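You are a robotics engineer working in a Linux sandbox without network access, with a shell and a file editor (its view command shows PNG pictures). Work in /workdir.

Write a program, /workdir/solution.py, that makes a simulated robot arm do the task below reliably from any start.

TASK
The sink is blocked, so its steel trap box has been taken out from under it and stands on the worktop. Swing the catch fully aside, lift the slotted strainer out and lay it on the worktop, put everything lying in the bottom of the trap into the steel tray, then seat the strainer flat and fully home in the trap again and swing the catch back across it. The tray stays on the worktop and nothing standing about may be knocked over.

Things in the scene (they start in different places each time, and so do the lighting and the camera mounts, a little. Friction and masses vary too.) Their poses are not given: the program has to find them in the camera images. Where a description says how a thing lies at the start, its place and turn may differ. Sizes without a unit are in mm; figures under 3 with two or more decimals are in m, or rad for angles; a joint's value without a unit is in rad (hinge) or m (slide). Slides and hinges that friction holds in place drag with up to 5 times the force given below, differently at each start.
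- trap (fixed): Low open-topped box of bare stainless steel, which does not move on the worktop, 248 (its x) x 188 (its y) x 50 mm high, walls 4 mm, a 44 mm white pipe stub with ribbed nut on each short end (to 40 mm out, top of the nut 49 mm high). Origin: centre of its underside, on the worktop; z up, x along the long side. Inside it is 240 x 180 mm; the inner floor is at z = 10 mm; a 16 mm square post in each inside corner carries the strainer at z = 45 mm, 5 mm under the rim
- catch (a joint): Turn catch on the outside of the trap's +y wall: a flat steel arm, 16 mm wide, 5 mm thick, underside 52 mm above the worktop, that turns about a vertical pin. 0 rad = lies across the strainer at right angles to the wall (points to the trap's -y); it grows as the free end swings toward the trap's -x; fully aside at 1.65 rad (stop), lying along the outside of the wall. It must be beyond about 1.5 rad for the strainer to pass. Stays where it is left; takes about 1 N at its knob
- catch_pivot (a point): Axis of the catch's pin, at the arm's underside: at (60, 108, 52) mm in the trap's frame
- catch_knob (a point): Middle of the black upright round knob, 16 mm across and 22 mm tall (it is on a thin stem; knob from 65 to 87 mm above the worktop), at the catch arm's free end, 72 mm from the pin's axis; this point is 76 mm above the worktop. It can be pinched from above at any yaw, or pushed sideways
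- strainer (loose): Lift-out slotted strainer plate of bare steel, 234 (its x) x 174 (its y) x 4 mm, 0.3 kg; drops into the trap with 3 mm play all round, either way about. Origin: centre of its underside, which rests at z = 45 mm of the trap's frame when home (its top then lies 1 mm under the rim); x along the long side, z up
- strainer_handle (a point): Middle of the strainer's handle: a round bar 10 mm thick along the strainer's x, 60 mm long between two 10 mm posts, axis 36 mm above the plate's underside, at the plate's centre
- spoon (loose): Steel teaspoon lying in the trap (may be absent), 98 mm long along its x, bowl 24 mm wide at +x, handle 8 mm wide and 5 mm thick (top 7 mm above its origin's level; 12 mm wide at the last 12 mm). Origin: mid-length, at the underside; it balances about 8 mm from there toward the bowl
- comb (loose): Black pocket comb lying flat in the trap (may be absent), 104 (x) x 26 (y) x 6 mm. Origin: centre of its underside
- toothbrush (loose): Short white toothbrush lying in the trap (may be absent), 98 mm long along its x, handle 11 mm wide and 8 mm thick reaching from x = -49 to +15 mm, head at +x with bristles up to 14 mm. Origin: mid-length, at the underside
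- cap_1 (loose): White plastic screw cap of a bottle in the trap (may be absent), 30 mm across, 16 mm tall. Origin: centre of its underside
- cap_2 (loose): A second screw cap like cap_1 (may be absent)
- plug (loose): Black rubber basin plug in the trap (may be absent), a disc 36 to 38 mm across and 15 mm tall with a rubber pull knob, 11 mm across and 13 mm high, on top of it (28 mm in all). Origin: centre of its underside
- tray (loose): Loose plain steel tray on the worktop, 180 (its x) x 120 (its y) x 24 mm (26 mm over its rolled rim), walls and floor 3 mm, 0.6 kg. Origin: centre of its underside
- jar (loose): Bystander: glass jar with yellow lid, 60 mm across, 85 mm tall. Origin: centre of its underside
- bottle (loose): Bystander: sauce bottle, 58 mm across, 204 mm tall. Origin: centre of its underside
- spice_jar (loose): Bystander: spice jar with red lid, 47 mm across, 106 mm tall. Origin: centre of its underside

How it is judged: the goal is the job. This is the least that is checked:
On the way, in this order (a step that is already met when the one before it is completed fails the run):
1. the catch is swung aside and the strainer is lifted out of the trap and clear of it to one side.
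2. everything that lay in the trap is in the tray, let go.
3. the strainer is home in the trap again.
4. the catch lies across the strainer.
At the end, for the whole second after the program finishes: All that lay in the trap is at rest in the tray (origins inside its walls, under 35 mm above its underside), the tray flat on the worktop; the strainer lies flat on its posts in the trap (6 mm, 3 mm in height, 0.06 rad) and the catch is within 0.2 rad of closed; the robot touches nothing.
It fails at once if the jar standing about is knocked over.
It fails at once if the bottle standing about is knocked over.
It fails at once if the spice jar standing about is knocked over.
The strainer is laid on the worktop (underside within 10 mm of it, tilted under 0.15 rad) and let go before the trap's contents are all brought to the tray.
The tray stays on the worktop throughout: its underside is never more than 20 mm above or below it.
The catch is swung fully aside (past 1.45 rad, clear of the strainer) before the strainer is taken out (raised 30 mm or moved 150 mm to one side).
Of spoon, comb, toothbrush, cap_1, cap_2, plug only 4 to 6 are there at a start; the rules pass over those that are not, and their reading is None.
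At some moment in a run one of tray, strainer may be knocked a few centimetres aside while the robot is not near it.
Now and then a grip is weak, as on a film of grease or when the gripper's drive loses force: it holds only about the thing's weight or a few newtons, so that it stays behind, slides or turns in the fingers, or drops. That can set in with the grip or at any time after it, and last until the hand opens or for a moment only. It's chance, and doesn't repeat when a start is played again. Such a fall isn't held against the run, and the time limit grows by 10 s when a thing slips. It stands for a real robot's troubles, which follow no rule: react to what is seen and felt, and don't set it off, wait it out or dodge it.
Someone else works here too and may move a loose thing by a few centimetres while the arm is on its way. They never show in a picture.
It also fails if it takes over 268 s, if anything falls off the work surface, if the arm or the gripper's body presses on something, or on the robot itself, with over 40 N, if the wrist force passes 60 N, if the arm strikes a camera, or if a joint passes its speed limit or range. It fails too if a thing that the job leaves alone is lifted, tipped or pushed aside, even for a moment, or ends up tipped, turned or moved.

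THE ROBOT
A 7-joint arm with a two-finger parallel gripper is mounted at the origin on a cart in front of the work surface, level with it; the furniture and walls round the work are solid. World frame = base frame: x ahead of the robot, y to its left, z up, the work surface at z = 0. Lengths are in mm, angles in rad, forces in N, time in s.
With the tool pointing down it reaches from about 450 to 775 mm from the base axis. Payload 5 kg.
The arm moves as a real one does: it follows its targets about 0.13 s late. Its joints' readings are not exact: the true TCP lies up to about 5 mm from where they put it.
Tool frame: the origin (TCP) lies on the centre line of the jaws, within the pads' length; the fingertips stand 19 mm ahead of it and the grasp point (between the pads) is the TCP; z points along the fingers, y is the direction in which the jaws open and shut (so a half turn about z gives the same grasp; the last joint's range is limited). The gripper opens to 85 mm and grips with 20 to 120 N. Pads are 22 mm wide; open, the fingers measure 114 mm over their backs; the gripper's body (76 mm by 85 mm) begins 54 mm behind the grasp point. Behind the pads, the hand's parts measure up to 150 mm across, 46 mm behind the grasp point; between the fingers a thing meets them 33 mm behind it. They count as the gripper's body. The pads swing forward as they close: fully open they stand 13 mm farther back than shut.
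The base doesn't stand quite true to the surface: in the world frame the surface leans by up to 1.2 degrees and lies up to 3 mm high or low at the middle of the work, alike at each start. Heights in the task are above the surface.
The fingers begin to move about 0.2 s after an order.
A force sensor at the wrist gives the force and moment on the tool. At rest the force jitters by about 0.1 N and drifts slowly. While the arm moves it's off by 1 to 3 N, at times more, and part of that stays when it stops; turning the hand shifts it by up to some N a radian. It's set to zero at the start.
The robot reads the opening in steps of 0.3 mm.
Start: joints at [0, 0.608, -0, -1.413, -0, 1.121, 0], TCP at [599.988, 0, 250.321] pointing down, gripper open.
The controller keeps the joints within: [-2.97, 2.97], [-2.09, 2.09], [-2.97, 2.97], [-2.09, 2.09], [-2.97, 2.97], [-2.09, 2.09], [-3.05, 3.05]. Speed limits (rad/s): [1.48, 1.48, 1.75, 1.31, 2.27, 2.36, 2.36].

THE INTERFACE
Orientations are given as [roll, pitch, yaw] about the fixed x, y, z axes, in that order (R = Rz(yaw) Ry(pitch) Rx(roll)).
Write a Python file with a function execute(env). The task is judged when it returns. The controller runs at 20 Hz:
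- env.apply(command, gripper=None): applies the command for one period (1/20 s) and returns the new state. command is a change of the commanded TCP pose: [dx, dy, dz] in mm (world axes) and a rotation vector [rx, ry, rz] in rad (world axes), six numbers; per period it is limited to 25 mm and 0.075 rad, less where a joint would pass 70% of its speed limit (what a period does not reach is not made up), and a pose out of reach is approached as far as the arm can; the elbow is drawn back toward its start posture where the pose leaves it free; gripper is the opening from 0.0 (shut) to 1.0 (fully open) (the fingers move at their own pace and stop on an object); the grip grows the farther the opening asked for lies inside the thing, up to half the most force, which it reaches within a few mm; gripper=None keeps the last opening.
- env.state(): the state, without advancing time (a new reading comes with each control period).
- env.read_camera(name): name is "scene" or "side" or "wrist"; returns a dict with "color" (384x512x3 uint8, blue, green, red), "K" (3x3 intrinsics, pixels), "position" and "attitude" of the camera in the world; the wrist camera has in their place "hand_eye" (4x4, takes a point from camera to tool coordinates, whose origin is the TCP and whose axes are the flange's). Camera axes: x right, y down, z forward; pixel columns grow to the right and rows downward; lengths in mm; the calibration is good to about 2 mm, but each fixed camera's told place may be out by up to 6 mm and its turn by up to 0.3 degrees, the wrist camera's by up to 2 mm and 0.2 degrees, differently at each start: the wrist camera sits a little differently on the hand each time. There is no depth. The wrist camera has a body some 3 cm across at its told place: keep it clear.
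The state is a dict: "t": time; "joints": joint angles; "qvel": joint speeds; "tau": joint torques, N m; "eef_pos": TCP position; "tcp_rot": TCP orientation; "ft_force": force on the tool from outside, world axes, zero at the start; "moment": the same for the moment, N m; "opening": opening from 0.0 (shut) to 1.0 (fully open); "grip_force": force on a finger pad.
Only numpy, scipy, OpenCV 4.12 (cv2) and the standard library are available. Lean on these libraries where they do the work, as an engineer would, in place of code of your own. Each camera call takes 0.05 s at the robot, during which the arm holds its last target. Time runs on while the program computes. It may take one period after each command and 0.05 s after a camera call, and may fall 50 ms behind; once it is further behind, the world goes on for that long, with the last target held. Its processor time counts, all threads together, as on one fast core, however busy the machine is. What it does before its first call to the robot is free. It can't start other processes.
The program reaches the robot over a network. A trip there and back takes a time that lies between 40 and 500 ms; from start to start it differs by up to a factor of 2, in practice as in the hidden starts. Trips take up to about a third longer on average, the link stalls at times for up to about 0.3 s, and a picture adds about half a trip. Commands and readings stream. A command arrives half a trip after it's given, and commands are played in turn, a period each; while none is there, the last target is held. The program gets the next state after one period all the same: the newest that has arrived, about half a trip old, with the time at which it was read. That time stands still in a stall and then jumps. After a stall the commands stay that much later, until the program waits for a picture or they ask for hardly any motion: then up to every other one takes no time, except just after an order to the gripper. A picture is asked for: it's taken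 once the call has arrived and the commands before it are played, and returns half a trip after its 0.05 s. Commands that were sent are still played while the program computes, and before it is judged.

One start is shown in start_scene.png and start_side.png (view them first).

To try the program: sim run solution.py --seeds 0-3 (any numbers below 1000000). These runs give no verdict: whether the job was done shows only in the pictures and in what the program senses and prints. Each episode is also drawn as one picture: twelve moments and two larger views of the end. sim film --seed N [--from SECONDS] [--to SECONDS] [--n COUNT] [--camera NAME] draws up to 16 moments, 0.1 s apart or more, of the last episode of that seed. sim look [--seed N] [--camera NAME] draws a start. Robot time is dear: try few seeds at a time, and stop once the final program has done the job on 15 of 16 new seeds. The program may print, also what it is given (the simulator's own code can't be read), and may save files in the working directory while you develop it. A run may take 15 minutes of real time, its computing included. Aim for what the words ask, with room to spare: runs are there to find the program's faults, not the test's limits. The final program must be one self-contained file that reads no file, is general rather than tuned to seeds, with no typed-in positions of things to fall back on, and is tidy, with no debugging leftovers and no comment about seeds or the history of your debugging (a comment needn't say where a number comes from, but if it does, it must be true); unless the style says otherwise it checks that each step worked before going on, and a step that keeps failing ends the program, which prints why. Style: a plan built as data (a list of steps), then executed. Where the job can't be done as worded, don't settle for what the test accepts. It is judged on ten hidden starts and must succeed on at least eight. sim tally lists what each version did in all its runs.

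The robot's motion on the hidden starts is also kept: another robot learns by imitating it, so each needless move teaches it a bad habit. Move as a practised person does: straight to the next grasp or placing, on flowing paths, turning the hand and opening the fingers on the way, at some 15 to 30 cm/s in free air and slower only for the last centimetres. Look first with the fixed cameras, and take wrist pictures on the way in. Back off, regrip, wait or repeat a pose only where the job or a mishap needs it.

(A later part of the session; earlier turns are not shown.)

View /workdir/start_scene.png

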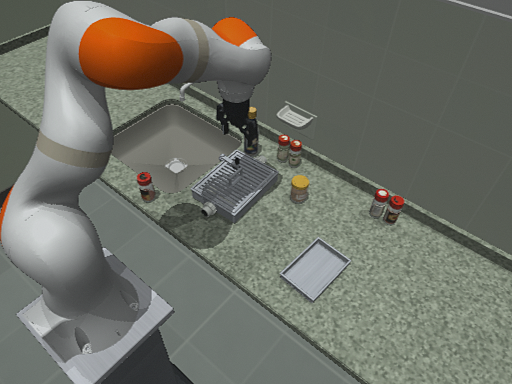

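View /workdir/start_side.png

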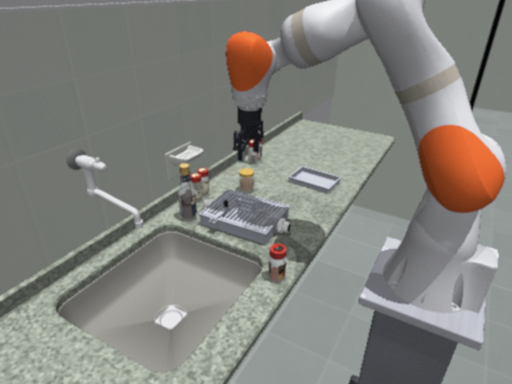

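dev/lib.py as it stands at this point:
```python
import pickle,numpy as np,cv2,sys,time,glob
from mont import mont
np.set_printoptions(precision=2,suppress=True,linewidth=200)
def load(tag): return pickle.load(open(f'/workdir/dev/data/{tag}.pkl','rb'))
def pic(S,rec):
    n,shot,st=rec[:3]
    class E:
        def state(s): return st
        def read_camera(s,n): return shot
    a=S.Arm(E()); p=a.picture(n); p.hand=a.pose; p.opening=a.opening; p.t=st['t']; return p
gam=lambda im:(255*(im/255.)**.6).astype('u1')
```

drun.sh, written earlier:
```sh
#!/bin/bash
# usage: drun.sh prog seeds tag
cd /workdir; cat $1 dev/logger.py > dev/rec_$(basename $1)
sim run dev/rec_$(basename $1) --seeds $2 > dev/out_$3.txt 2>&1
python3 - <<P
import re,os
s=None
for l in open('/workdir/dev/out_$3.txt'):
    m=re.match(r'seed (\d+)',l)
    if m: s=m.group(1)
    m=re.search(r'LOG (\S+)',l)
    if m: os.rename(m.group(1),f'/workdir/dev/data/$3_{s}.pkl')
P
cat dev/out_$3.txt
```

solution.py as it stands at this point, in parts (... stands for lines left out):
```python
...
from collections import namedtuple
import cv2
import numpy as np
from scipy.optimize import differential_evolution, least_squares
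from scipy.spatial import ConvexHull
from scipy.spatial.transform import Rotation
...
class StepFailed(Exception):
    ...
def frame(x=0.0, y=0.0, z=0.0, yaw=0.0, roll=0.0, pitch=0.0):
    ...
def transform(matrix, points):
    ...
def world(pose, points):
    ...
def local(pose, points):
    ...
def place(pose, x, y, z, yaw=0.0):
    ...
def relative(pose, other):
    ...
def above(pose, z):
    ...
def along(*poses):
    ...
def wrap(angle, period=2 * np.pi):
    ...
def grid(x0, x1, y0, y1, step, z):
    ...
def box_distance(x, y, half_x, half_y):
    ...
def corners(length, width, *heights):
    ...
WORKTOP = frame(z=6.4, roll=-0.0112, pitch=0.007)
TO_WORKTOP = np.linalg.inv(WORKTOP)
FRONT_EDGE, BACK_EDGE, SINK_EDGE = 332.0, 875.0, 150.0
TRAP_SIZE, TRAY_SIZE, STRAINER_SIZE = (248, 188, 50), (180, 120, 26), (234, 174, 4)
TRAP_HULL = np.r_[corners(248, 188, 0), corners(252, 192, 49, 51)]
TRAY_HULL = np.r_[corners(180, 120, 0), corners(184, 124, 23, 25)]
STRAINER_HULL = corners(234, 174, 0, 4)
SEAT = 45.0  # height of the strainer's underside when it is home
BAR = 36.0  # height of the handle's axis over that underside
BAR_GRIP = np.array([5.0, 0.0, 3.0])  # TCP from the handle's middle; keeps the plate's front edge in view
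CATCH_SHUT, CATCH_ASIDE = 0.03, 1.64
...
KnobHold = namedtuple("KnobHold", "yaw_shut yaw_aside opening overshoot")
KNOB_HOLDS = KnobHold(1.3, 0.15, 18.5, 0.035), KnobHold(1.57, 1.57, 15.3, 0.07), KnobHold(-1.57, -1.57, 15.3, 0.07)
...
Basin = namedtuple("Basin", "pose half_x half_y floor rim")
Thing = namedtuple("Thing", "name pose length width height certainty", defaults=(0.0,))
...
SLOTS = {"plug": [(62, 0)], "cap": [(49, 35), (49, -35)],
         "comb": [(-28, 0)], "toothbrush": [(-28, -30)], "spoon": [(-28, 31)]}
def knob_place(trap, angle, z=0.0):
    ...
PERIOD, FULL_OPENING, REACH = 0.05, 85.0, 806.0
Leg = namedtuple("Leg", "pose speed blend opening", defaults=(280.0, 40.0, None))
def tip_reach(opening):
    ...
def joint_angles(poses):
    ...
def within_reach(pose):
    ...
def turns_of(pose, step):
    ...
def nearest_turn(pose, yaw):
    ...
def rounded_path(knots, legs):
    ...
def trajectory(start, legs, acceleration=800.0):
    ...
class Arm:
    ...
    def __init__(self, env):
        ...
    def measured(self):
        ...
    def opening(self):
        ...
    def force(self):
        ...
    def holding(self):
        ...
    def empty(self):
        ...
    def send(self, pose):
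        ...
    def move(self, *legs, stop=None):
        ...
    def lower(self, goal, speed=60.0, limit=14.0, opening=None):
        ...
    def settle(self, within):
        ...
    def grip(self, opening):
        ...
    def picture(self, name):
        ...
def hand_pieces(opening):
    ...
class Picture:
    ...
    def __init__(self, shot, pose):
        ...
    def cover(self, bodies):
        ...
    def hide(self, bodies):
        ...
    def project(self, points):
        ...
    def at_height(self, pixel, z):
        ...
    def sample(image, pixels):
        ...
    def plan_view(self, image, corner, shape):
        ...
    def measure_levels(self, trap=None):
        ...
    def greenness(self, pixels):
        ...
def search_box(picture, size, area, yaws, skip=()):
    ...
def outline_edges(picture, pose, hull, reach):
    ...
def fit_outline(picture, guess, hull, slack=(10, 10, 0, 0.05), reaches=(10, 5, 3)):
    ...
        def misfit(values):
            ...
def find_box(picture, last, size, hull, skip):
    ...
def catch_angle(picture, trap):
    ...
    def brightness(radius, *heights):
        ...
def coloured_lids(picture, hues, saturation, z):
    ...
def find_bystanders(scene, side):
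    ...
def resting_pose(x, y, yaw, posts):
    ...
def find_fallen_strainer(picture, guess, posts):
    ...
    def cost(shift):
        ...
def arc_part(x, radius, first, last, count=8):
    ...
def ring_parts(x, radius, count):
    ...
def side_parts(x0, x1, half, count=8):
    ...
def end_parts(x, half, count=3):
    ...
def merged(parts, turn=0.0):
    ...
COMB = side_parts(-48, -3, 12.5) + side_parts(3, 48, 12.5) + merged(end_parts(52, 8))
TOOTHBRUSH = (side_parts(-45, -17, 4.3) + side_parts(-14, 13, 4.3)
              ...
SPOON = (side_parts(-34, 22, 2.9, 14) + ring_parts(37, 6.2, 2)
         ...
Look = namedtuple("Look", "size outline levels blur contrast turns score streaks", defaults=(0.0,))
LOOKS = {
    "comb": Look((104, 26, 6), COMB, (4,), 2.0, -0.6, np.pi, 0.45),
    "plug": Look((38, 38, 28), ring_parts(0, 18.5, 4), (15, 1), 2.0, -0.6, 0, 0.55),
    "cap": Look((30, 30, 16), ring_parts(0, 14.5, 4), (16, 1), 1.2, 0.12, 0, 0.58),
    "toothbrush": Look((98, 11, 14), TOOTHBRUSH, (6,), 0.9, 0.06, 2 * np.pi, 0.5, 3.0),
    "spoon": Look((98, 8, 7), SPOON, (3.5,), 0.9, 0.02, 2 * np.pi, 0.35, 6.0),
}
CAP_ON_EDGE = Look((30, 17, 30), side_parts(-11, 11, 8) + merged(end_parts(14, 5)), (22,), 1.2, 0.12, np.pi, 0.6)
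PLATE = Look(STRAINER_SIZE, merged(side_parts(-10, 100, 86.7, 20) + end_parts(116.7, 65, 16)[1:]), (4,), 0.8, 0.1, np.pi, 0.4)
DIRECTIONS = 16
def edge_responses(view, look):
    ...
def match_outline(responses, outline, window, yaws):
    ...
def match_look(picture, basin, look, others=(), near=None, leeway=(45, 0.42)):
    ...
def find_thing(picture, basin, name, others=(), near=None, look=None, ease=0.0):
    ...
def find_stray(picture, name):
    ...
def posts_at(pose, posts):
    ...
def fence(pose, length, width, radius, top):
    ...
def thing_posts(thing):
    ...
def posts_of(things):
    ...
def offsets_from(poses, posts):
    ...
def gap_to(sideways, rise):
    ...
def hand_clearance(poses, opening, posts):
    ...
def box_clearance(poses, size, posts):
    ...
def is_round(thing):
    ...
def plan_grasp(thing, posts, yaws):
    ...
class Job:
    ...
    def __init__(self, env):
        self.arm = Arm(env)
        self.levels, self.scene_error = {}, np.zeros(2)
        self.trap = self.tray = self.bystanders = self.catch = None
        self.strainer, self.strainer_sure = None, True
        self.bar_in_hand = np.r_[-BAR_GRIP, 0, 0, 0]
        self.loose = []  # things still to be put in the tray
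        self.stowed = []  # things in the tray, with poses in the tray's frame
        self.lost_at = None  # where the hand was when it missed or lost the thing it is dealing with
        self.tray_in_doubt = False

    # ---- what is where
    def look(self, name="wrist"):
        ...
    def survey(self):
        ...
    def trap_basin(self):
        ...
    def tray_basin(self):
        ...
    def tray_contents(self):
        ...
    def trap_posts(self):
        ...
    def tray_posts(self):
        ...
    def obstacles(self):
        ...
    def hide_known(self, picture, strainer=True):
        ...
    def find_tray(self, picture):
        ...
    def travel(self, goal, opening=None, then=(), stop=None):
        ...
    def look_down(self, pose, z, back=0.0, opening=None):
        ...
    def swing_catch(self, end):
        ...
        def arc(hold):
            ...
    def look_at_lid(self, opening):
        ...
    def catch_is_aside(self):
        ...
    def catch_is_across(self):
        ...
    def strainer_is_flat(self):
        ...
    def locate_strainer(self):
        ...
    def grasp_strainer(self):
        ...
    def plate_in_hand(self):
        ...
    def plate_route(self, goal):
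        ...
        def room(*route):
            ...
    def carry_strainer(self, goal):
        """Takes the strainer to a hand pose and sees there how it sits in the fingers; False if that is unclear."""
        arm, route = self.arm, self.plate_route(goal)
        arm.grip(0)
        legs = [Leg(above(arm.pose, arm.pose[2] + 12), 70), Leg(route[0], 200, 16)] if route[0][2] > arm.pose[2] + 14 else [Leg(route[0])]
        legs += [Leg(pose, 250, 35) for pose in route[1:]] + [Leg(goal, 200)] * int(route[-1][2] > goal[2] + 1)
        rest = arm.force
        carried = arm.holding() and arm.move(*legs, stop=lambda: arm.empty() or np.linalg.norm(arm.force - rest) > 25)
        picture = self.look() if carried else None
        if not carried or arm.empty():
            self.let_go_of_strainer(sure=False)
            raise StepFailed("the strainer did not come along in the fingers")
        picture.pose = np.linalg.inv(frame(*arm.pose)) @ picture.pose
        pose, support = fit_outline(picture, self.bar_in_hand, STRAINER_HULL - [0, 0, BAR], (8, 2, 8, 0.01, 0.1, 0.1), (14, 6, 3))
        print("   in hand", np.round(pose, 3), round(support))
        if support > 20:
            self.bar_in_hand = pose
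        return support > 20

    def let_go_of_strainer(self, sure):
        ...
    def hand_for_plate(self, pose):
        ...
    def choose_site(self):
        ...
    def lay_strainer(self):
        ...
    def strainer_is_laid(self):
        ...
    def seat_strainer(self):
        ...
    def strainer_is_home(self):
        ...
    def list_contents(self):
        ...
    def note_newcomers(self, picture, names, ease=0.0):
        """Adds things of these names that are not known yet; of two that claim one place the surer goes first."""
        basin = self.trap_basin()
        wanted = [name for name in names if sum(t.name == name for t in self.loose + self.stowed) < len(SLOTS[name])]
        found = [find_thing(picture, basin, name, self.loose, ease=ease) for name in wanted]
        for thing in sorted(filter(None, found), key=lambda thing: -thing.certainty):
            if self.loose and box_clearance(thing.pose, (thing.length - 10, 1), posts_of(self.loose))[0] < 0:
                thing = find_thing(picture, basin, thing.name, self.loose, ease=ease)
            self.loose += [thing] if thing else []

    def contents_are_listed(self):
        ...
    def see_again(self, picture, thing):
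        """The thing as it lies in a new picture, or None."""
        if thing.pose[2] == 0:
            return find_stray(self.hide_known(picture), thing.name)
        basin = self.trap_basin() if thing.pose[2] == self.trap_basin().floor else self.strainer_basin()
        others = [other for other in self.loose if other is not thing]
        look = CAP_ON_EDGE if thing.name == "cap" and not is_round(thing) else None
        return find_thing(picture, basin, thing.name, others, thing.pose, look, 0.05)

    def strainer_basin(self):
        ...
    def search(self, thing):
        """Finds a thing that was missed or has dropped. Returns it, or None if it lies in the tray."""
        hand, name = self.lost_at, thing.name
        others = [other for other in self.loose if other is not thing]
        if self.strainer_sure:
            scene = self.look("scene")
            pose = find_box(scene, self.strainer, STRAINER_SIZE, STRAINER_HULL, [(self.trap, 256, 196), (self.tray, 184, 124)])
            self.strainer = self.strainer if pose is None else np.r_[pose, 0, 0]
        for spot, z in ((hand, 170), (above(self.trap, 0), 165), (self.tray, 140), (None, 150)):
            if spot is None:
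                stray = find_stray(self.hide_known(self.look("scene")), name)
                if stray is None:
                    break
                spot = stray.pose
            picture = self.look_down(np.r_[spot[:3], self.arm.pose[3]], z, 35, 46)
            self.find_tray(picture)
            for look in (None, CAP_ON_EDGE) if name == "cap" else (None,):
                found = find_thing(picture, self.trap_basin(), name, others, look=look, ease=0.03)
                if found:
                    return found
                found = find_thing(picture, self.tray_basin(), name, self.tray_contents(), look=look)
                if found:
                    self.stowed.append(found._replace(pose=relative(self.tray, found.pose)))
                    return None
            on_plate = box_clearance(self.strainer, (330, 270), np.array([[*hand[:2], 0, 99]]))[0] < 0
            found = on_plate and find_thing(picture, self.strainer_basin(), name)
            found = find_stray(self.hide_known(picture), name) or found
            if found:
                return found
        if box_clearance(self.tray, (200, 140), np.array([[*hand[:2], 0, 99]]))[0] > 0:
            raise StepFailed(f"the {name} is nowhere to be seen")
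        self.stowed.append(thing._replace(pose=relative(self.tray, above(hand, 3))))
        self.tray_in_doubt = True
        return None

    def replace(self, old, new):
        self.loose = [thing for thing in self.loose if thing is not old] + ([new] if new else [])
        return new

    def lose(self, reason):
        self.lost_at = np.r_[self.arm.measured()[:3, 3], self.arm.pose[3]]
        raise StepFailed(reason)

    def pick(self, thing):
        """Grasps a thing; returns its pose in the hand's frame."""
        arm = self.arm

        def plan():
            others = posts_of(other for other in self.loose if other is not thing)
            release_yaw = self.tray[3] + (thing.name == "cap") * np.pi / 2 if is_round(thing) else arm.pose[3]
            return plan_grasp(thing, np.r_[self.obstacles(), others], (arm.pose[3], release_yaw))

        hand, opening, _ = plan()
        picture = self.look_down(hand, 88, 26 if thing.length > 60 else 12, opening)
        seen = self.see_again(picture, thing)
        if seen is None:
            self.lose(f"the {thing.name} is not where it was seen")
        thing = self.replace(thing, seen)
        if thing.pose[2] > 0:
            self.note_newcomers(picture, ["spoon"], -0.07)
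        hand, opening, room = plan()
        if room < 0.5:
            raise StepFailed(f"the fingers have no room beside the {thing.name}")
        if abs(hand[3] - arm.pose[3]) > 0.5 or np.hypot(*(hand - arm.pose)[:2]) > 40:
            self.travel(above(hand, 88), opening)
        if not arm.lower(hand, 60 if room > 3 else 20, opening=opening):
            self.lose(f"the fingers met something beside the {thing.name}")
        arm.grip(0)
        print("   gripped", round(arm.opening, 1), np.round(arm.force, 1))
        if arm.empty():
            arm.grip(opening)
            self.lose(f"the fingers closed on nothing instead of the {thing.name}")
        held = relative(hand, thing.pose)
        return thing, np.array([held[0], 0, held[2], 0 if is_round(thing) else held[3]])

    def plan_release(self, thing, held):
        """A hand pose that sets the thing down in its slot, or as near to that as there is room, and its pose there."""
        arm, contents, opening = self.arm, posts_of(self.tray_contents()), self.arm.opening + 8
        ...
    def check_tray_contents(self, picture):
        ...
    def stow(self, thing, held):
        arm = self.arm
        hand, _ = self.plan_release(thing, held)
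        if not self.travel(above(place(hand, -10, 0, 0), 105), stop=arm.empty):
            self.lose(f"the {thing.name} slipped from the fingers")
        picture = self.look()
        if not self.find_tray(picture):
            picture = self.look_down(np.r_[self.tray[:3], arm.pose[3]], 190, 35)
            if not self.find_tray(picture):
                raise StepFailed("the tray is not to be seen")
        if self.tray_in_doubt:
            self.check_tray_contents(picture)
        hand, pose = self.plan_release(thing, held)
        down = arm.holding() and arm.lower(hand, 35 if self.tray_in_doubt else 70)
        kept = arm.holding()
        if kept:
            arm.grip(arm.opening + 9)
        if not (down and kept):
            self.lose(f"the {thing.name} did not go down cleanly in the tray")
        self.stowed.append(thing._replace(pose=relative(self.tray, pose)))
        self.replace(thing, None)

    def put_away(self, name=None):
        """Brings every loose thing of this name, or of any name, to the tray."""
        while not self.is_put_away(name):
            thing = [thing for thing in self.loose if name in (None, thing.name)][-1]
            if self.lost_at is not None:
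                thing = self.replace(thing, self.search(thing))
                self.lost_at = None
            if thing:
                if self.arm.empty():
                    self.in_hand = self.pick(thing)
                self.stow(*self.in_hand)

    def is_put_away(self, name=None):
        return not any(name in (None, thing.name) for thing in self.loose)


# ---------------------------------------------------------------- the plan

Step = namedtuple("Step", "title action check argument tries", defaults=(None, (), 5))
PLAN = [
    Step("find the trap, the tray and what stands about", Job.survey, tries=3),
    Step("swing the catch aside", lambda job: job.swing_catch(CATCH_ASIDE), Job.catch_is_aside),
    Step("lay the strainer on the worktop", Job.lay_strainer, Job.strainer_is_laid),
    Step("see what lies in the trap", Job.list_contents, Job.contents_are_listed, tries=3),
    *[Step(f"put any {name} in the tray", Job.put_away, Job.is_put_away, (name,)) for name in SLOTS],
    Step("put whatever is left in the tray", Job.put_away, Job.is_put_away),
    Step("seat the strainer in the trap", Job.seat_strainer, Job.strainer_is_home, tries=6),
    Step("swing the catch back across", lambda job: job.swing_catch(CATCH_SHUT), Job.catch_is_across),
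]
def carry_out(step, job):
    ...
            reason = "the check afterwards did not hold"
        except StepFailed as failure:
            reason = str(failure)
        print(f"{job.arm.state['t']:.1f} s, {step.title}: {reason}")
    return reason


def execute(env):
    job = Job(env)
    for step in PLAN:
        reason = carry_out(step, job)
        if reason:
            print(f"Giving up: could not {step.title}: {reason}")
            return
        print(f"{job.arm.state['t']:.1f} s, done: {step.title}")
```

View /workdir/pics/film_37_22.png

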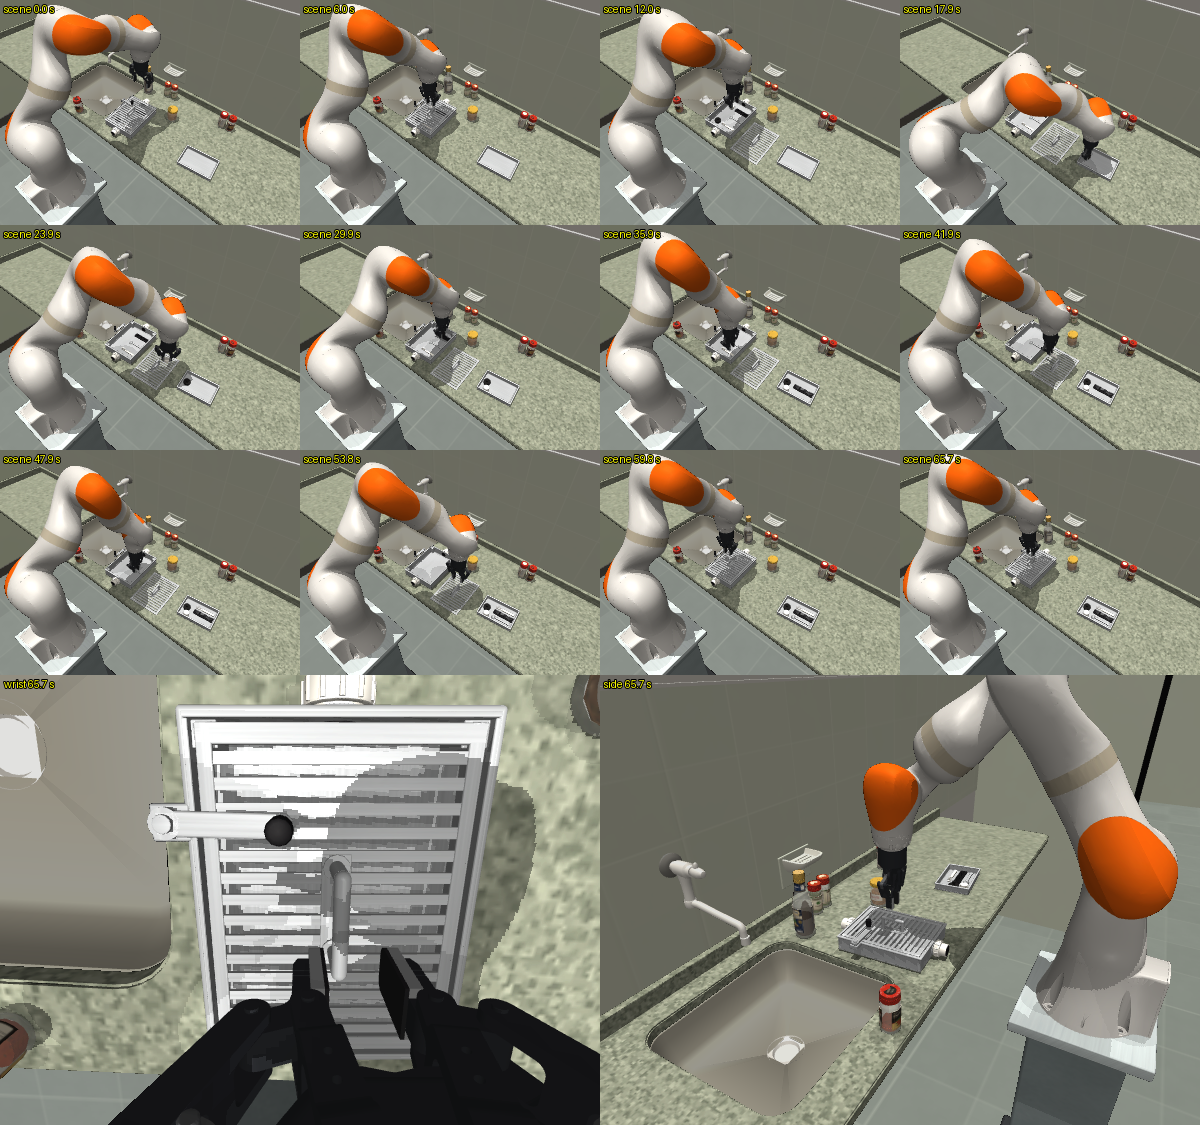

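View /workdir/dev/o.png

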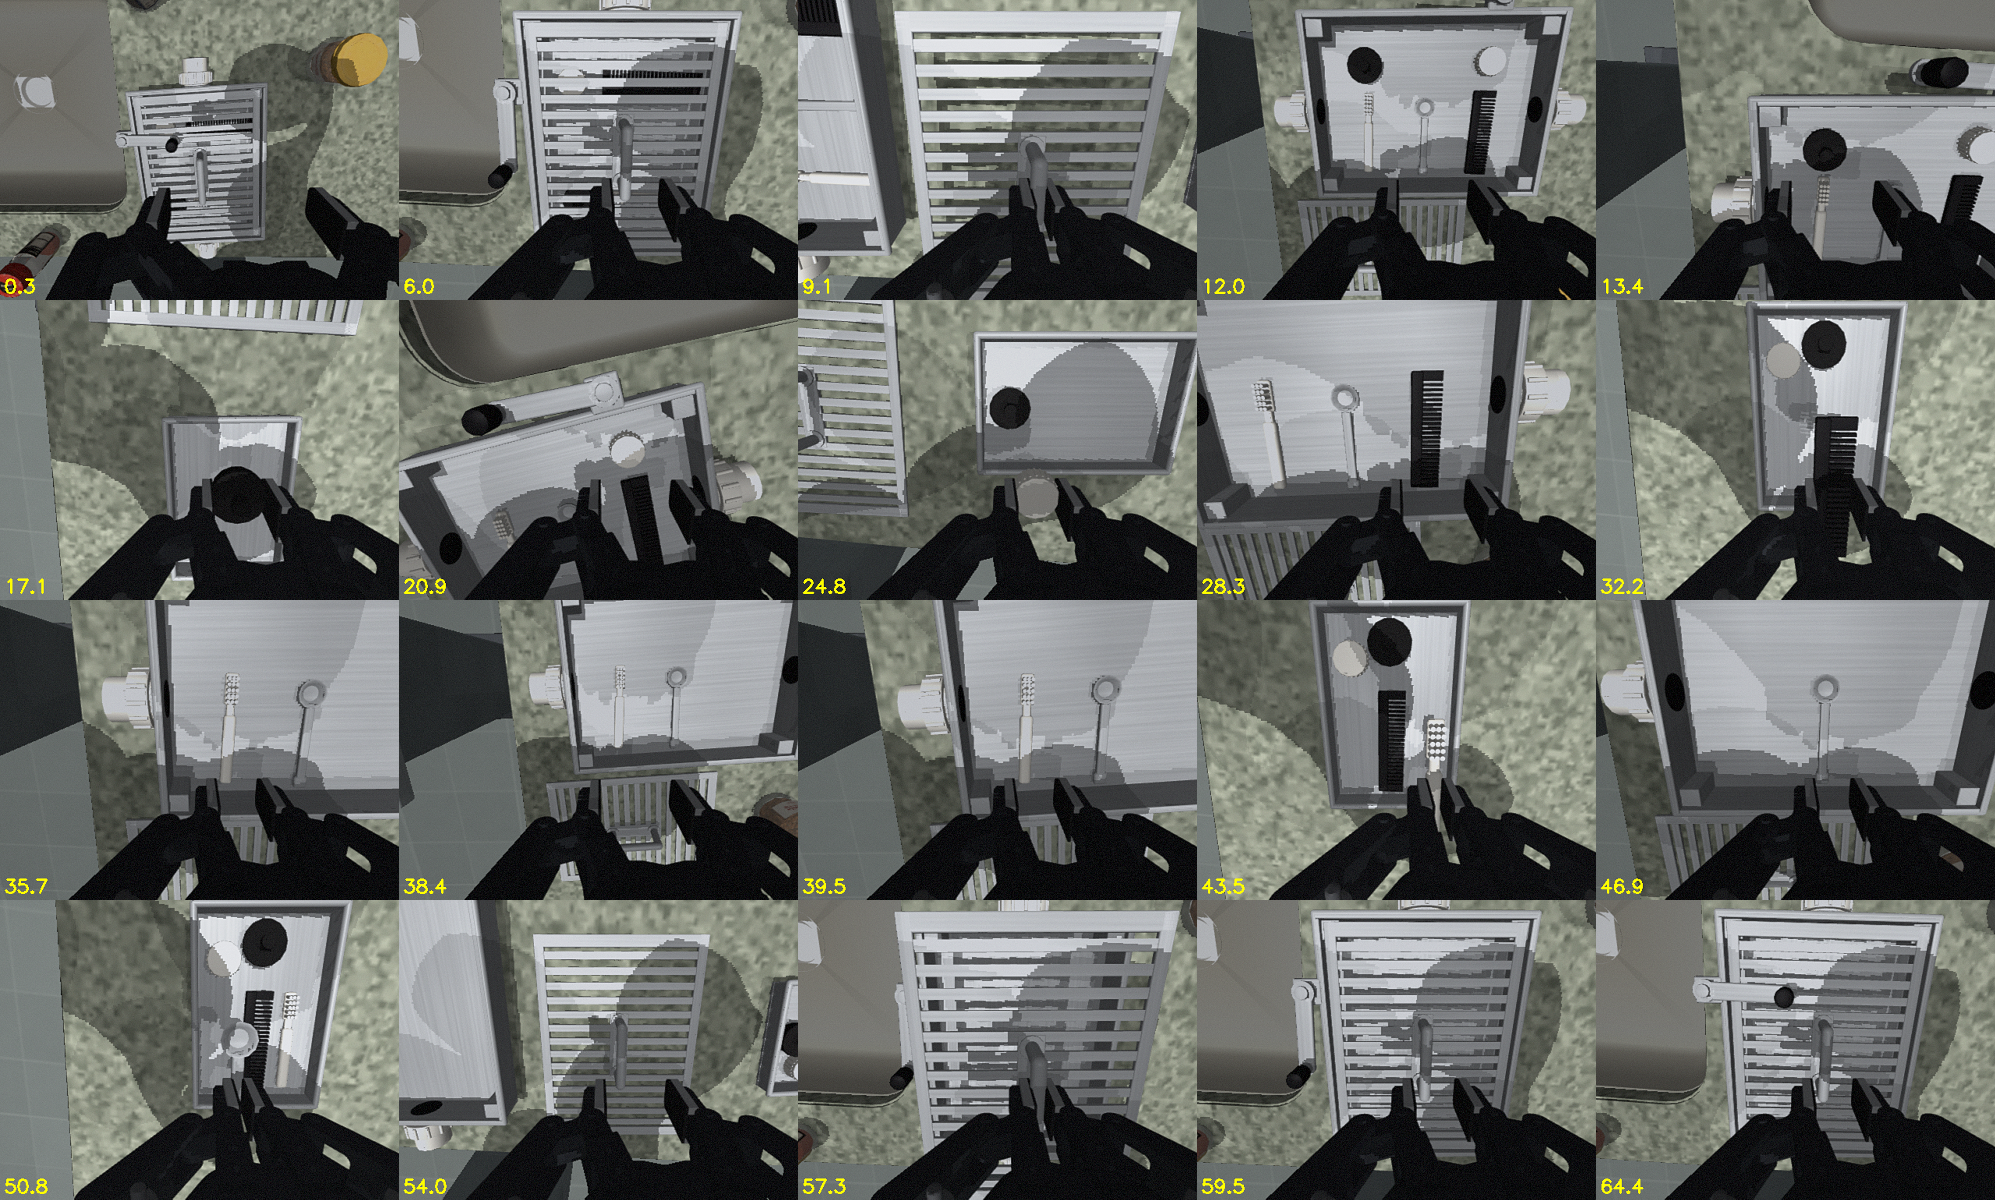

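```bash
cd /workdir/dev; cat > tr.py <<'E'
from lib import *
r=load(sys.argv[1]);t0,t1=float(sys.argv[2]),float(sys.argv[3]);k=int(sys.argv[4]) if len(sys.argv)>4 else 1
for c,g,s in r['steps'][::k]:
    if t0<=s['t']<=t1: print(f"{s['t']:.2f}",s['eef_pos'].round(1),round(s['tcp_rot'][2],2),'g',round(g*85,1),round(s['opening']*85,1),round(s['grip_force'],1),s['ft_force'].round(1),s['moment'].round(2))
E
python3 tr.py a_22 36.3 37.6; echo; python3 tr.py a_22 40.2 41.4; echo;  python3 tr.py a_22 57.6 58.9
```

```text
36.32 [464.3 -13.6  52.2] 1.57 g 27.0 26.9 0.0 [-0.1 -0.2 -0.2] [0.05 0.01 0.01]
36.37 [464.2 -13.2  47.9] 1.57 g 27.0 26.9 0.0 [ 0.2 -0.5  0.2] [ 0.02 -0.01  0.  ]
36.41 [464.2 -13.1  44.9] 1.57 g 27.0 26.9 0.0 [-0.2  0.2 -0.5] [ 0.01 -0.01 -0.01]
36.46 [464.2 -13.1  41.7] 1.56 g 27.0 26.9 0.0 [ 0.3 -0.1  0. ] [ 0.02  0.   -0.  ]
36.52 [464.1 -13.1  38.4] 1.56 g 0.0 26.9 0.0 [0.5 0.  0.1] [ 0.02 -0.01  0.01]
36.57 [464.1 -13.1  36.3] 1.56 g 0.0 26.9 0.0 [ 0.3 -0.4  0.2] [ 0.02 -0.   -0.02]
36.62 [464.  -13.1  35.1] 1.56 g 0.0 26.9 0.0 [ 0.1 -0.3 -0. ] [0.02 0.01 0.  ]
36.67 [464.  -13.1  34.5] 1.56 g 0.0 26.9 0.0 [ 0.1 -0.6 -0.5] [ 0.01 -0.01  0.01]
36.72 [464.1 -13.1  34.2] 1.56 g 0.0 26.6 0.0 [ 0.3 -0.6  0.2] [ 0.02 -0.    0.01]
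36.77 [464.1 -13.1  34.1] 1.56 g 0.0 19.8 0.0 [ 0.2 -0.5  0.3] [ 0.02 -0.    0.  ]
36.82 [464.1 -13.1  34. ] 1.56 g 0.0 12.4 0.0 [ 0.3 -0.4  0.6] [0.01 0.   0.01]
36.86 [464.1 -13.1  34.1] 1.56 g 0.0 8.6 60.9 [-2.8 -0.5 17.3] [-0.06  0.65 -0.04]
36.92 [464.2 -13.1  34.2] 1.56 g 0.0 8.6 60.0 [-2.  -0.8 12.9] [-0.14  0.53 -0.03]
36.97 [464.2 -13.1  34.2] 1.56 g 0.0 8.6 60.1 [-2.  -0.9 12.8] [-0.12  0.54 -0.03]
37.02 [464.2 -13.1  34.2] 1.56 g 0.0 8.6 59.3 [-0.1 -0.6  3.4] [-0.1   0.07  0.01]
37.06 [464.1 -13.1  34.4] 1.56 g 0.0 9.8 30.3 [ 0.4 -0.2 -0.4] [ 0.03  0.01 -0.  ]
37.11 [464.  -13.1  35.6] 1.56 g 0.0 10.6 5.4 [ 0.2  0.3 -0.8] [ 0.04  0.01 -0.01]
37.17 [464.  -13.   38.8] 1.56 g 0.0 10.9 0.7 [ 0.9 -0.7 -1.5] [ 0.03 -0.01 -0.01]
37.21 [464.  -12.9  42.6] 1.56 g 0.0 10.6 0.0 [-0.6  0.  -1.1] [ 0.02 -0.    0.  ]
37.27 [464.1 -12.9  50. ] 1.56 g 0.0 5.9 0.0 [-0.3 -0.2 -2. ] [ 0.01 -0.02  0.  ]
37.31 [464.2 -12.8  56.8] 1.56 g 0.0 0.6 0.0 [ 0.5  0.2 -1.8] [ 0.01 -0.02  0.  ]
37.48 [465.3 -14.8  84.7] 1.57 g 46.0 0.0 0.0 [0.4 0.1 2.7] [-0.   -0.02 -0.01]
37.53 [465.3 -15.1  87.2] 1.57 g 46.0 0.0 0.0 [ 0.3 -0.2  1. ] [ 0.01 -0.01  0.01]
37.58 [465.2 -15.4  88.8] 1.57 g 46.0 0.0 0.0 [ 0.  -0.2 -0.2] [ 0.02 -0.01  0.01]

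40.20 [464.2 -13.1  41.1] 1.55 g 27.0 26.9 0.0 [ 0.5 -0.5 -0.1] [ 0.02 -0.   -0.01]
40.25 [464.1 -13.1  38.3] 1.55 g 0.0 26.9 0.0 [ 0.3 -0.4 -0.6] [ 0.   -0.02 -0.01]
40.27 [464.1 -13.1  37.5] 1.55 g 0.0 26.9 0.0 [ 0.4 -0.2 -0.5] [ 0.02 -0.   -0.  ]
40.27 [464.1 -13.1  37.5] 1.55 g 0.0 26.9 0.0 [ 0.4 -0.2 -0.5] [ 0.02 -0.   -0.  ]
40.27 [464.1 -13.1  37.5] 1.55 g 0.0 26.9 0.0 [ 0.4 -0.2 -0.5] [ 0.02 -0.   -0.  ]
40.45 [464.1 -13.1  34.2] 1.55 g 0.0 26.6 0.0 [ 0.5 -0.5  0.5] [ 0.03 -0.01 -0.  ]
40.50 [464.1 -13.1  34.1] 1.55 g 0.0 19.8 0.0 [ 0.4 -0.2  0.3] [ 0.02 -0.01  0.01]
40.55 [464.1 -13.1  34. ] 1.55 g 0.0 12.4 0.0 [ 0.4 -0.2  0.4] [ 0.04 -0.01 -0.  ]
40.60 [464.2 -13.1  34.2] 1.55 g 0.0 8.6 60.3 [-2.3 -0.1 14.4] [ 0.01  0.61 -0.02]
40.65 [464.2 -13.1  34.2] 1.55 g 0.0 8.6 60.1 [-2.3 -0.1 13. ] [ 0.02  0.57 -0.03]
40.70 [464.2 -13.1  34.2] 1.55 g 0.0 8.6 60.1 [-2.2 -0.2 13. ] [ 0.02  0.58 -0.02]
40.75 [464.1 -13.1  34.2] 1.55 g 0.0 8.6 60.1 [-2.3 -0.2 13.2] [ 0.01  0.58 -0.03]
40.80 [464.1 -13.1  34.2] 1.55 g 0.0 8.6 60.1 [-2.1 -0.2 13.2] [ 0.02  0.58 -0.03]
40.85 [464.1 -13.1  34.2] 1.55 g 0.0 8.6 59.7 [-1.8 -0.3 10.3] [ 0.01  0.5  -0.02]
40.90 [464.1 -13.1  34.4] 1.55 g 0.0 8.6 58.6 [ 0.6 -0.2 -0.8] [ 0.01 -0.01  0.  ]
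40.95 [464.1 -13.1  35.6] 1.55 g 0.0 8.6 58.6 [ 0.5  0.4 -1.4] [ 0.02 -0.01 -0.01]
41.00 [464.  -13.   38.2] 1.55 g 0.0 8.6 58.6 [ 0.4  0.5 -1.6] [ 0.01 -0.    0.01]
41.05 [464.  -13.   42.6] 1.55 g 0.0 8.6 58.6 [ 0.6 -0.1 -2. ] [0.02 0.   0.  ]
41.09 [464.1 -12.9  47.6] 1.55 g 0.0 8.6 58.6 [ 0.6 -0.5 -1.8] [0.02 0.   0.01]
41.15 [464.2 -12.8  56.8] 1.55 g 0.0 8.6 58.6 [ 0.1 -0.3 -1.1] [ 0.03 -0.    0.01]
41.20 [464.4 -12.9  66.2] 1.55 g 0.0 8.6 58.6 [ 0.2 -0.1  0.5] [ 0.05 -0.01 -0.01]
41.25 [464.8 -13.7  75.8] 1.55 g 0.0 8.6 58.6 [0.3 1.  1.5] [0.07 0.01 0.  ]
41.30 [465.4 -15.8  84.6] 1.55 g 0.0 8.6 58.6 [-0.3  2.1  1.7] [ 0.1   0.01 -0.  ]
41.35 [466.3 -19.7  91.8] 1.55 g 0.0 8.6 58.6 [-0.5  1.5  1.9] [ 0.12  0.01 -0.  ]
41.40 [467.6 -25.8  97.2] 1.56 g 0.0 8.6 58.6 [-0.5  2.6  1.9] [ 0.15  0.02 -0.01]

57.63 [536.8  24.  142.9] 0.06 g 0.0 7.7 58.4 [ 0.4  0.  -1.7] [ 0.02 -0.01 -0.  ]
57.68 [536.8  23.9 136.6] 0.06 g 0.0 7.7 58.4 [-0.3 -0.5 -1.5] [ 0.02 -0.03  0.  ]
57.73 [536.8  23.7 129. ] 0.06 g 0.0 7.7 58.4 [-0.1  0.4 -2.4] [ 0.01 -0.02  0.01]
57.78 [536.7  23.6 121.3] 0.06 g 0.0 7.7 58.4 [ 0.  -0.3 -2.6] [ 0.03 -0.04 -0.01]
57.83 [536.6  23.5 114.4] 0.06 g 0.0 7.7 58.4 [-0.2  0.2 -4.6] [ 0.04 -0.02  0.01]
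57.88 [536.4  23.5 108.8] 0.06 g 0.0 7.7 58.4 [ 0.2  0.4 -4.1] [ 0.03 -0.03 -0.01]
57.93 [536.4  23.4 104.9] 0.06 g 0.0 7.7 58.4 [ 0.1  0.2 -3.7] [ 0.03 -0.05  0.  ]
57.98 [536.3  23.4 102.1] 0.06 g 0.0 7.7 58.4 [-0.3  0.  -3. ] [ 0.03 -0.03  0.01]
58.03 [536.4  23.4 100. ] 0.06 g 0.0 7.7 58.4 [ 0.1 -0.2 -3.7] [ 0.02 -0.03 -0.01]
58.08 [536.4  23.3  98.2] 0.06 g 0.0 7.7 58.4 [ 0.2 -0.2 -3.4] [ 0.02 -0.03 -0.  ]
58.13 [536.4  23.3  96.6] 0.06 g 0.0 7.7 58.4 [-0.4 -0.4 -2.9] [ 0.03 -0.04  0.01]
58.18 [536.4  23.3  95.1] 0.06 g 0.0 7.7 58.4 [-0.   0.3 -3.5] [ 0.02 -0.02 -0.  ]
58.23 [536.4  23.3  93.9] 0.06 g 0.0 7.7 58.4 [ 0.3  0.3 -3.5] [ 0.02 -0.02  0.  ]
58.28 [536.4  23.3  92.1] 0.06 g 26.0 7.7 58.4 [ 0.2 -0.3 -3.2] [ 0.02 -0.03  0.  ]
58.33 [536.3  23.3  90.9] 0.06 g 26.0 7.7 58.4 [ 0.   0.1 -3.4] [ 0.02 -0.03  0.01]
58.38 [536.3  23.2  90.1] 0.06 g 26.0 7.7 58.4 [-0.3 -0.1 -3.2] [ 0.03 -0.02 -0.  ]
58.43 [536.3  23.2  89.7] 0.06 g 26.0 7.7 58.4 [-0.1 -0.3 -3. ] [ 0.01 -0.03 -0.01]
58.48 [536.3  23.2  89.6] 0.06 g 26.0 7.7 58.4 [-0.2 -0.  -3.2] [ 0.03 -0.03 -0.01]
58.53 [536.4  23.2  89.5] 0.06 g 26.0 14.8 0.0 [-0.1 -0.2  0.3] [ 0.02 -0.01 -0.  ]
58.58 [536.4  23.2  89.5] 0.06 g 26.0 22.2 0.0 [-0.1 -0.5  0.2] [ 0.01 -0.02 -0.  ]
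58.62 [536.4  23.2  89.5] 0.06 g 26.0 25.7 0.0 [-0.1 -0.3  0.2] [ 0.01 -0.01 -0.  ]
58.68 [536.4  23.2  89.5] 0.06 g 26.0 26.0 0.0 [-0.1 -0.2  0.3] [ 0.02 -0.01 -0.01]
58.73 [536.4  23.2  89.6] 0.06 g 26.0 26.0 0.0 [-0.3 -0.3 -0.2] [0.01 0.01 0.  ]
58.78 [536.4  23.2  90. ] 0.06 g 26.0 26.0 0.0 [-0.3  0.1 -0.4] [ 0.02 -0.02 -0.  ]
58.83 [536.4  23.3  91.4] 0.06 g 26.0 26.0 0.0 [-0.3 -0.2 -1.2] [ 0.01 -0.01 -0.  ]
58.88 [536.3  23.3  94.2] 0.06 g 26.0 26.0 0.0 [ 0.3 -0.2 -0.8] [ 0.02 -0.01 -0.  ]
```

```bash
cd /workdir; python3 - <<'E'
s=open('solution.py').read()
s=s.replace('''        if thing.pose[2] == 0:
            return find_stray(self.hide_known(picture), thing.name)
        basin = self.trap_basin() if thing.pose[2] == self.trap_basin().floor else self.strainer_basin()
        others = [other for other in self.loose if other is not thing]
        look = CAP_ON_EDGE if thing.name == "cap" and not is_round(thing) else None
        return find_thing(picture, basin, thing.name, others, thing.pose, look, 0.05)
''','''        if thing.pose[2] < 1:
            return find_stray(self.hide_known(picture), thing.name)
        basin = self.trap_basin() if thing.pose[2] > 7 else self.strainer_basin()
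        look = CAP_ON_EDGE if thing.name == "cap" and not is_round(thing) else None
        return find_thing(picture, basin, thing.name, self.others(thing), thing.pose, look, 0.03)

    def others(self, thing):
        return [other for other in self.loose if other is not thing]
''')
s=s.replace('''        hand, name = self.lost_at, thing.name
        others = [other for other in self.loose if other is not thing]
''','''        hand, name, others = self.lost_at, thing.name, self.others(thing)
''')
s=s.replace("posts_of(other for other in self.loose if other is not thing)","posts_of(self.others(thing))")
s=s.replace("self.loose = [thing for thing in self.loose if thing is not old] + (","self.loose = self.others(old) + (")
s=s.replace('''        if box_clearance(self.tray, (200, 140), np.array([[*hand[:2], 0, 99]]))[0] > 0:
''','''        if not self.felt:
            return None
        if box_clearance(self.tray, (200, 140), np.array([[*hand[:2], 0, 99]]))[0] > 0:
''')
s=s.replace('''        if seen is None:
            self.lose(f"the {thing.name} is not where it was seen")
        thing = self.replace(thing, seen)
''','''        if seen is None and not searched:
            self.lose(f"the {thing.name} is not where it was seen")
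        thing = self.replace(thing, seen or thing)
''').replace("def pick(self, thing):","def pick(self, thing, searched):")
s=s.replace('''            arm.grip(opening)
            self.lose(f"the fingers closed on nothing instead of the {thing.name}")
''','''            arm.grip(opening)
            if searched and not self.felt:
                self.illusions.append(thing)
                self.replace(thing, None)
                raise StepFailed(f"what looked like the {thing.name} is only a mark on the floor")
            self.lose(f"the fingers closed on nothing instead of the {thing.name}")
        self.felt = True
''')
s=s.replace("find_thing(picture, basin, name, self.loose, ease=ease) for name","find_thing(picture, basin, name, self.loose + self.illusions, ease=ease) for name")
s=s.replace('''            self.lose(f"the {thing.name} slipped from the fingers")
''','''            if np.hypot(*(arm.measured()[:2, 3] - thing.pose[:2])) < 25:
                raise StepFailed(f"the {thing.name} stayed behind")
            self.lose(f"the {thing.name} slipped from the fingers")
''')
a=s.index("            if self.lost_at is not None:\n                thing = self.replace");b=s.index("    def is_put_away")
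s=s[:a]+'''            searched = self.lost_at is not None
            if searched:
                thing = self.replace(thing, self.search(thing))
                self.lost_at = None
            if thing:
                if self.arm.empty():
                    self.in_hand = self.pick(thing, searched)
                self.stow(*self.in_hand)
            self.felt = False

'''+s[b:]
s=s.replace('''        self.tray_in_doubt = False

''','''        self.felt = False  # whether that thing has been between the fingers, and so surely exists
        self.in_hand = None  # that thing and its pose in the hand's frame
        self.illusions = []  # matches that turned out to be nothing
        self.tray_in_doubt = False  # whether things in the tray may lie elsewhere than noted

''',1)
s=s.replace('''        if support > 20:
            self.bar_in_hand = pose
''','''        if support > 20:
            pose[2] = min(pose[2], self.bar_in_hand[2])  # it can only have slid down
            self.bar_in_hand = pose
''')
s=s.replace("def execute(env):\n","def execute(env):\n    np.set_printoptions(precision=3, suppress=True, linewidth=200)\n")
open('solution.py','w').write(s)
E
cat > dev/brief.sh <<'E'
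#!/bin/bash
grep -vE "LOG|drawn|printed|done: (put any|put what|find|see|swing the catch as|lay)|^       (match|grasp|release|tray shift|gripped|catch|site|strainer \[)" /workdir/dev/out_$1.txt | sed 's/peaks (forces smoothed over 0.04 s; joint_speed as a share of its limit)://'
E
chmod +x dev/brief.sh; dev/drun.sh solution.py 0-7 b >/dev/null; dev/brief.sh b
```

```text
seed 0: ran (70.27 s, 0.43 s of it while the program computed)
   {'wrist_N': 19.97, 'joint_speed': 0.55}; upsets: ['tray knocked at 46.8 s']
       in hand [-4.79  -0.163 -3.144 -0.     0.006  0.001] 72
    21.1 s, put any cap in the tray: the cap is not where it was seen
    30.6 s, put any cap in the tray: the cap is not where it was seen
    49.4 s, put any toothbrush in the tray: the tray is not to be seen
    60.1 s, put any spoon in the tray: the tray is not to be seen
    62.3 s, put any spoon in the tray: the tray is not to be seen
    64.4 s, put any spoon in the tray: the tray is not to be seen
    66.7 s, put any spoon in the tray: the tray is not to be seen
    68.8 s, put any spoon in the tray: the tray is not to be seen
    Giving up: could not put any spoon in the tray: the tray is not to be seen
seed 1: ran (66.03 s, 0.4 s of it while the program computed)
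   {'wrist_N': 20.42, 'joint_speed': 0.58}; upsets: ['strainer knocked at 35.9 s']
       in hand [-6.456  1.587 -3.357  0.     0.008 -0.002] 72
       in hand [-4.25   1.406 -3.607  0.001  0.001 -0.   ] 59
       home 0.98 [ 0.  0. 45.  0.] -3.0
    59.6 s, done: seat the strainer in the trap
    64.7 s, done: swing the catch back across
seed 2: ran (61.71 s, 0.33 s of it while the program computed)
   {'wrist_N': 17.77, 'joint_speed': 0.56}
       in hand [-5.406 -0.075 -3.725 -0.     0.006 -0.001] 72
       in hand [-5.242 -0.192 -4.618 -0.001 -0.001 -0.003] 50
       home 0.99 [ 1.     0.    45.     0.008] -1.3
    55.4 s, done: seat the strainer in the trap
    60.4 s, done: swing the catch back across
seed 3: stopped at 22.37 s: the force at the wrist passed 60 N (22.37 s, 0.4 s of it while the program computed)
   {'wrist_N': 61.96, 'joint_speed': 0.56}; upsets: ['tray was moved 25 mm at 7.3 s']
       in hand [-5.704  0.443 -2.849 -0.001  0.007 -0.003] 72
    17.3 s, put any cap in the tray: the cap stayed behind
seed 4: ran (60.9 s, 0.47 s of it while the program computed)
   {'wrist_N': 21.06, 'joint_speed': 0.52}
       in hand [-6.02   0.611 -5.351  0.001  0.003 -0.001] 72
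       in hand [-4.776  0.311 -6.059  0.001 -0.002 -0.002] 58
       home 0.99 [ 0.  0. 45.  0.] -3.0
    54.5 s, done: seat the strainer in the trap
    59.5 s, done: swing the catch back across
seed 5: ran (57.04 s, 0.88 s of it while the program computed)
   {'wrist_N': 13.5, 'joint_speed': 0.56}
       in hand [-5.647 -0.264 -4.023  0.     0.006 -0.002] 72
       in hand [-4.861 -0.388 -5.161 -0.     0.003 -0.003] 55
       home 0.99 [ 0. -0. 45.  0.] -3.0
    50.2 s, done: seat the strainer in the trap
    55.7 s, done: swing the catch back across
seed 6: ran (57.08 s, 0.34 s of it while the program computed)
   {'wrist_N': 17.56, 'joint_speed': 0.56}; upsets: ['tray knocked at 17.8 s']
       in hand [-5.79  -0.167 -1.749  0.     0.006 -0.001] 72
       in hand [-5.17  -0.54  -2.53   0.002  0.005 -0.002] 45
       home 0.99 [ 0.  0. 45.  0.] -3.0
    50.8 s, done: seat the strainer in the trap
    55.8 s, done: swing the catch back across
seed 7: ran (43.13 s, 0.49 s of it while the program computed)
   {'wrist_N': 14.7, 'joint_speed': 0.51}; upsets: ['tray knocked at 27.5 s']
       in hand [-4.609  1.182 -2.616  0.001  0.004  0.002] 72
    33.2 s, put any cap in the tray: the tray is not to be seen
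    35.3 s, put any cap in the tray: the tray is not to be seen
    37.4 s, put any cap in the tray: the tray is not to be seen
    39.6 s, put any cap in the tray: the tray is not to be seen
    41.7 s, put any cap in the tray: the tray is not to be seen
    Giving up: could not put any cap in the tray: the tray is not to be seen
8 run
```

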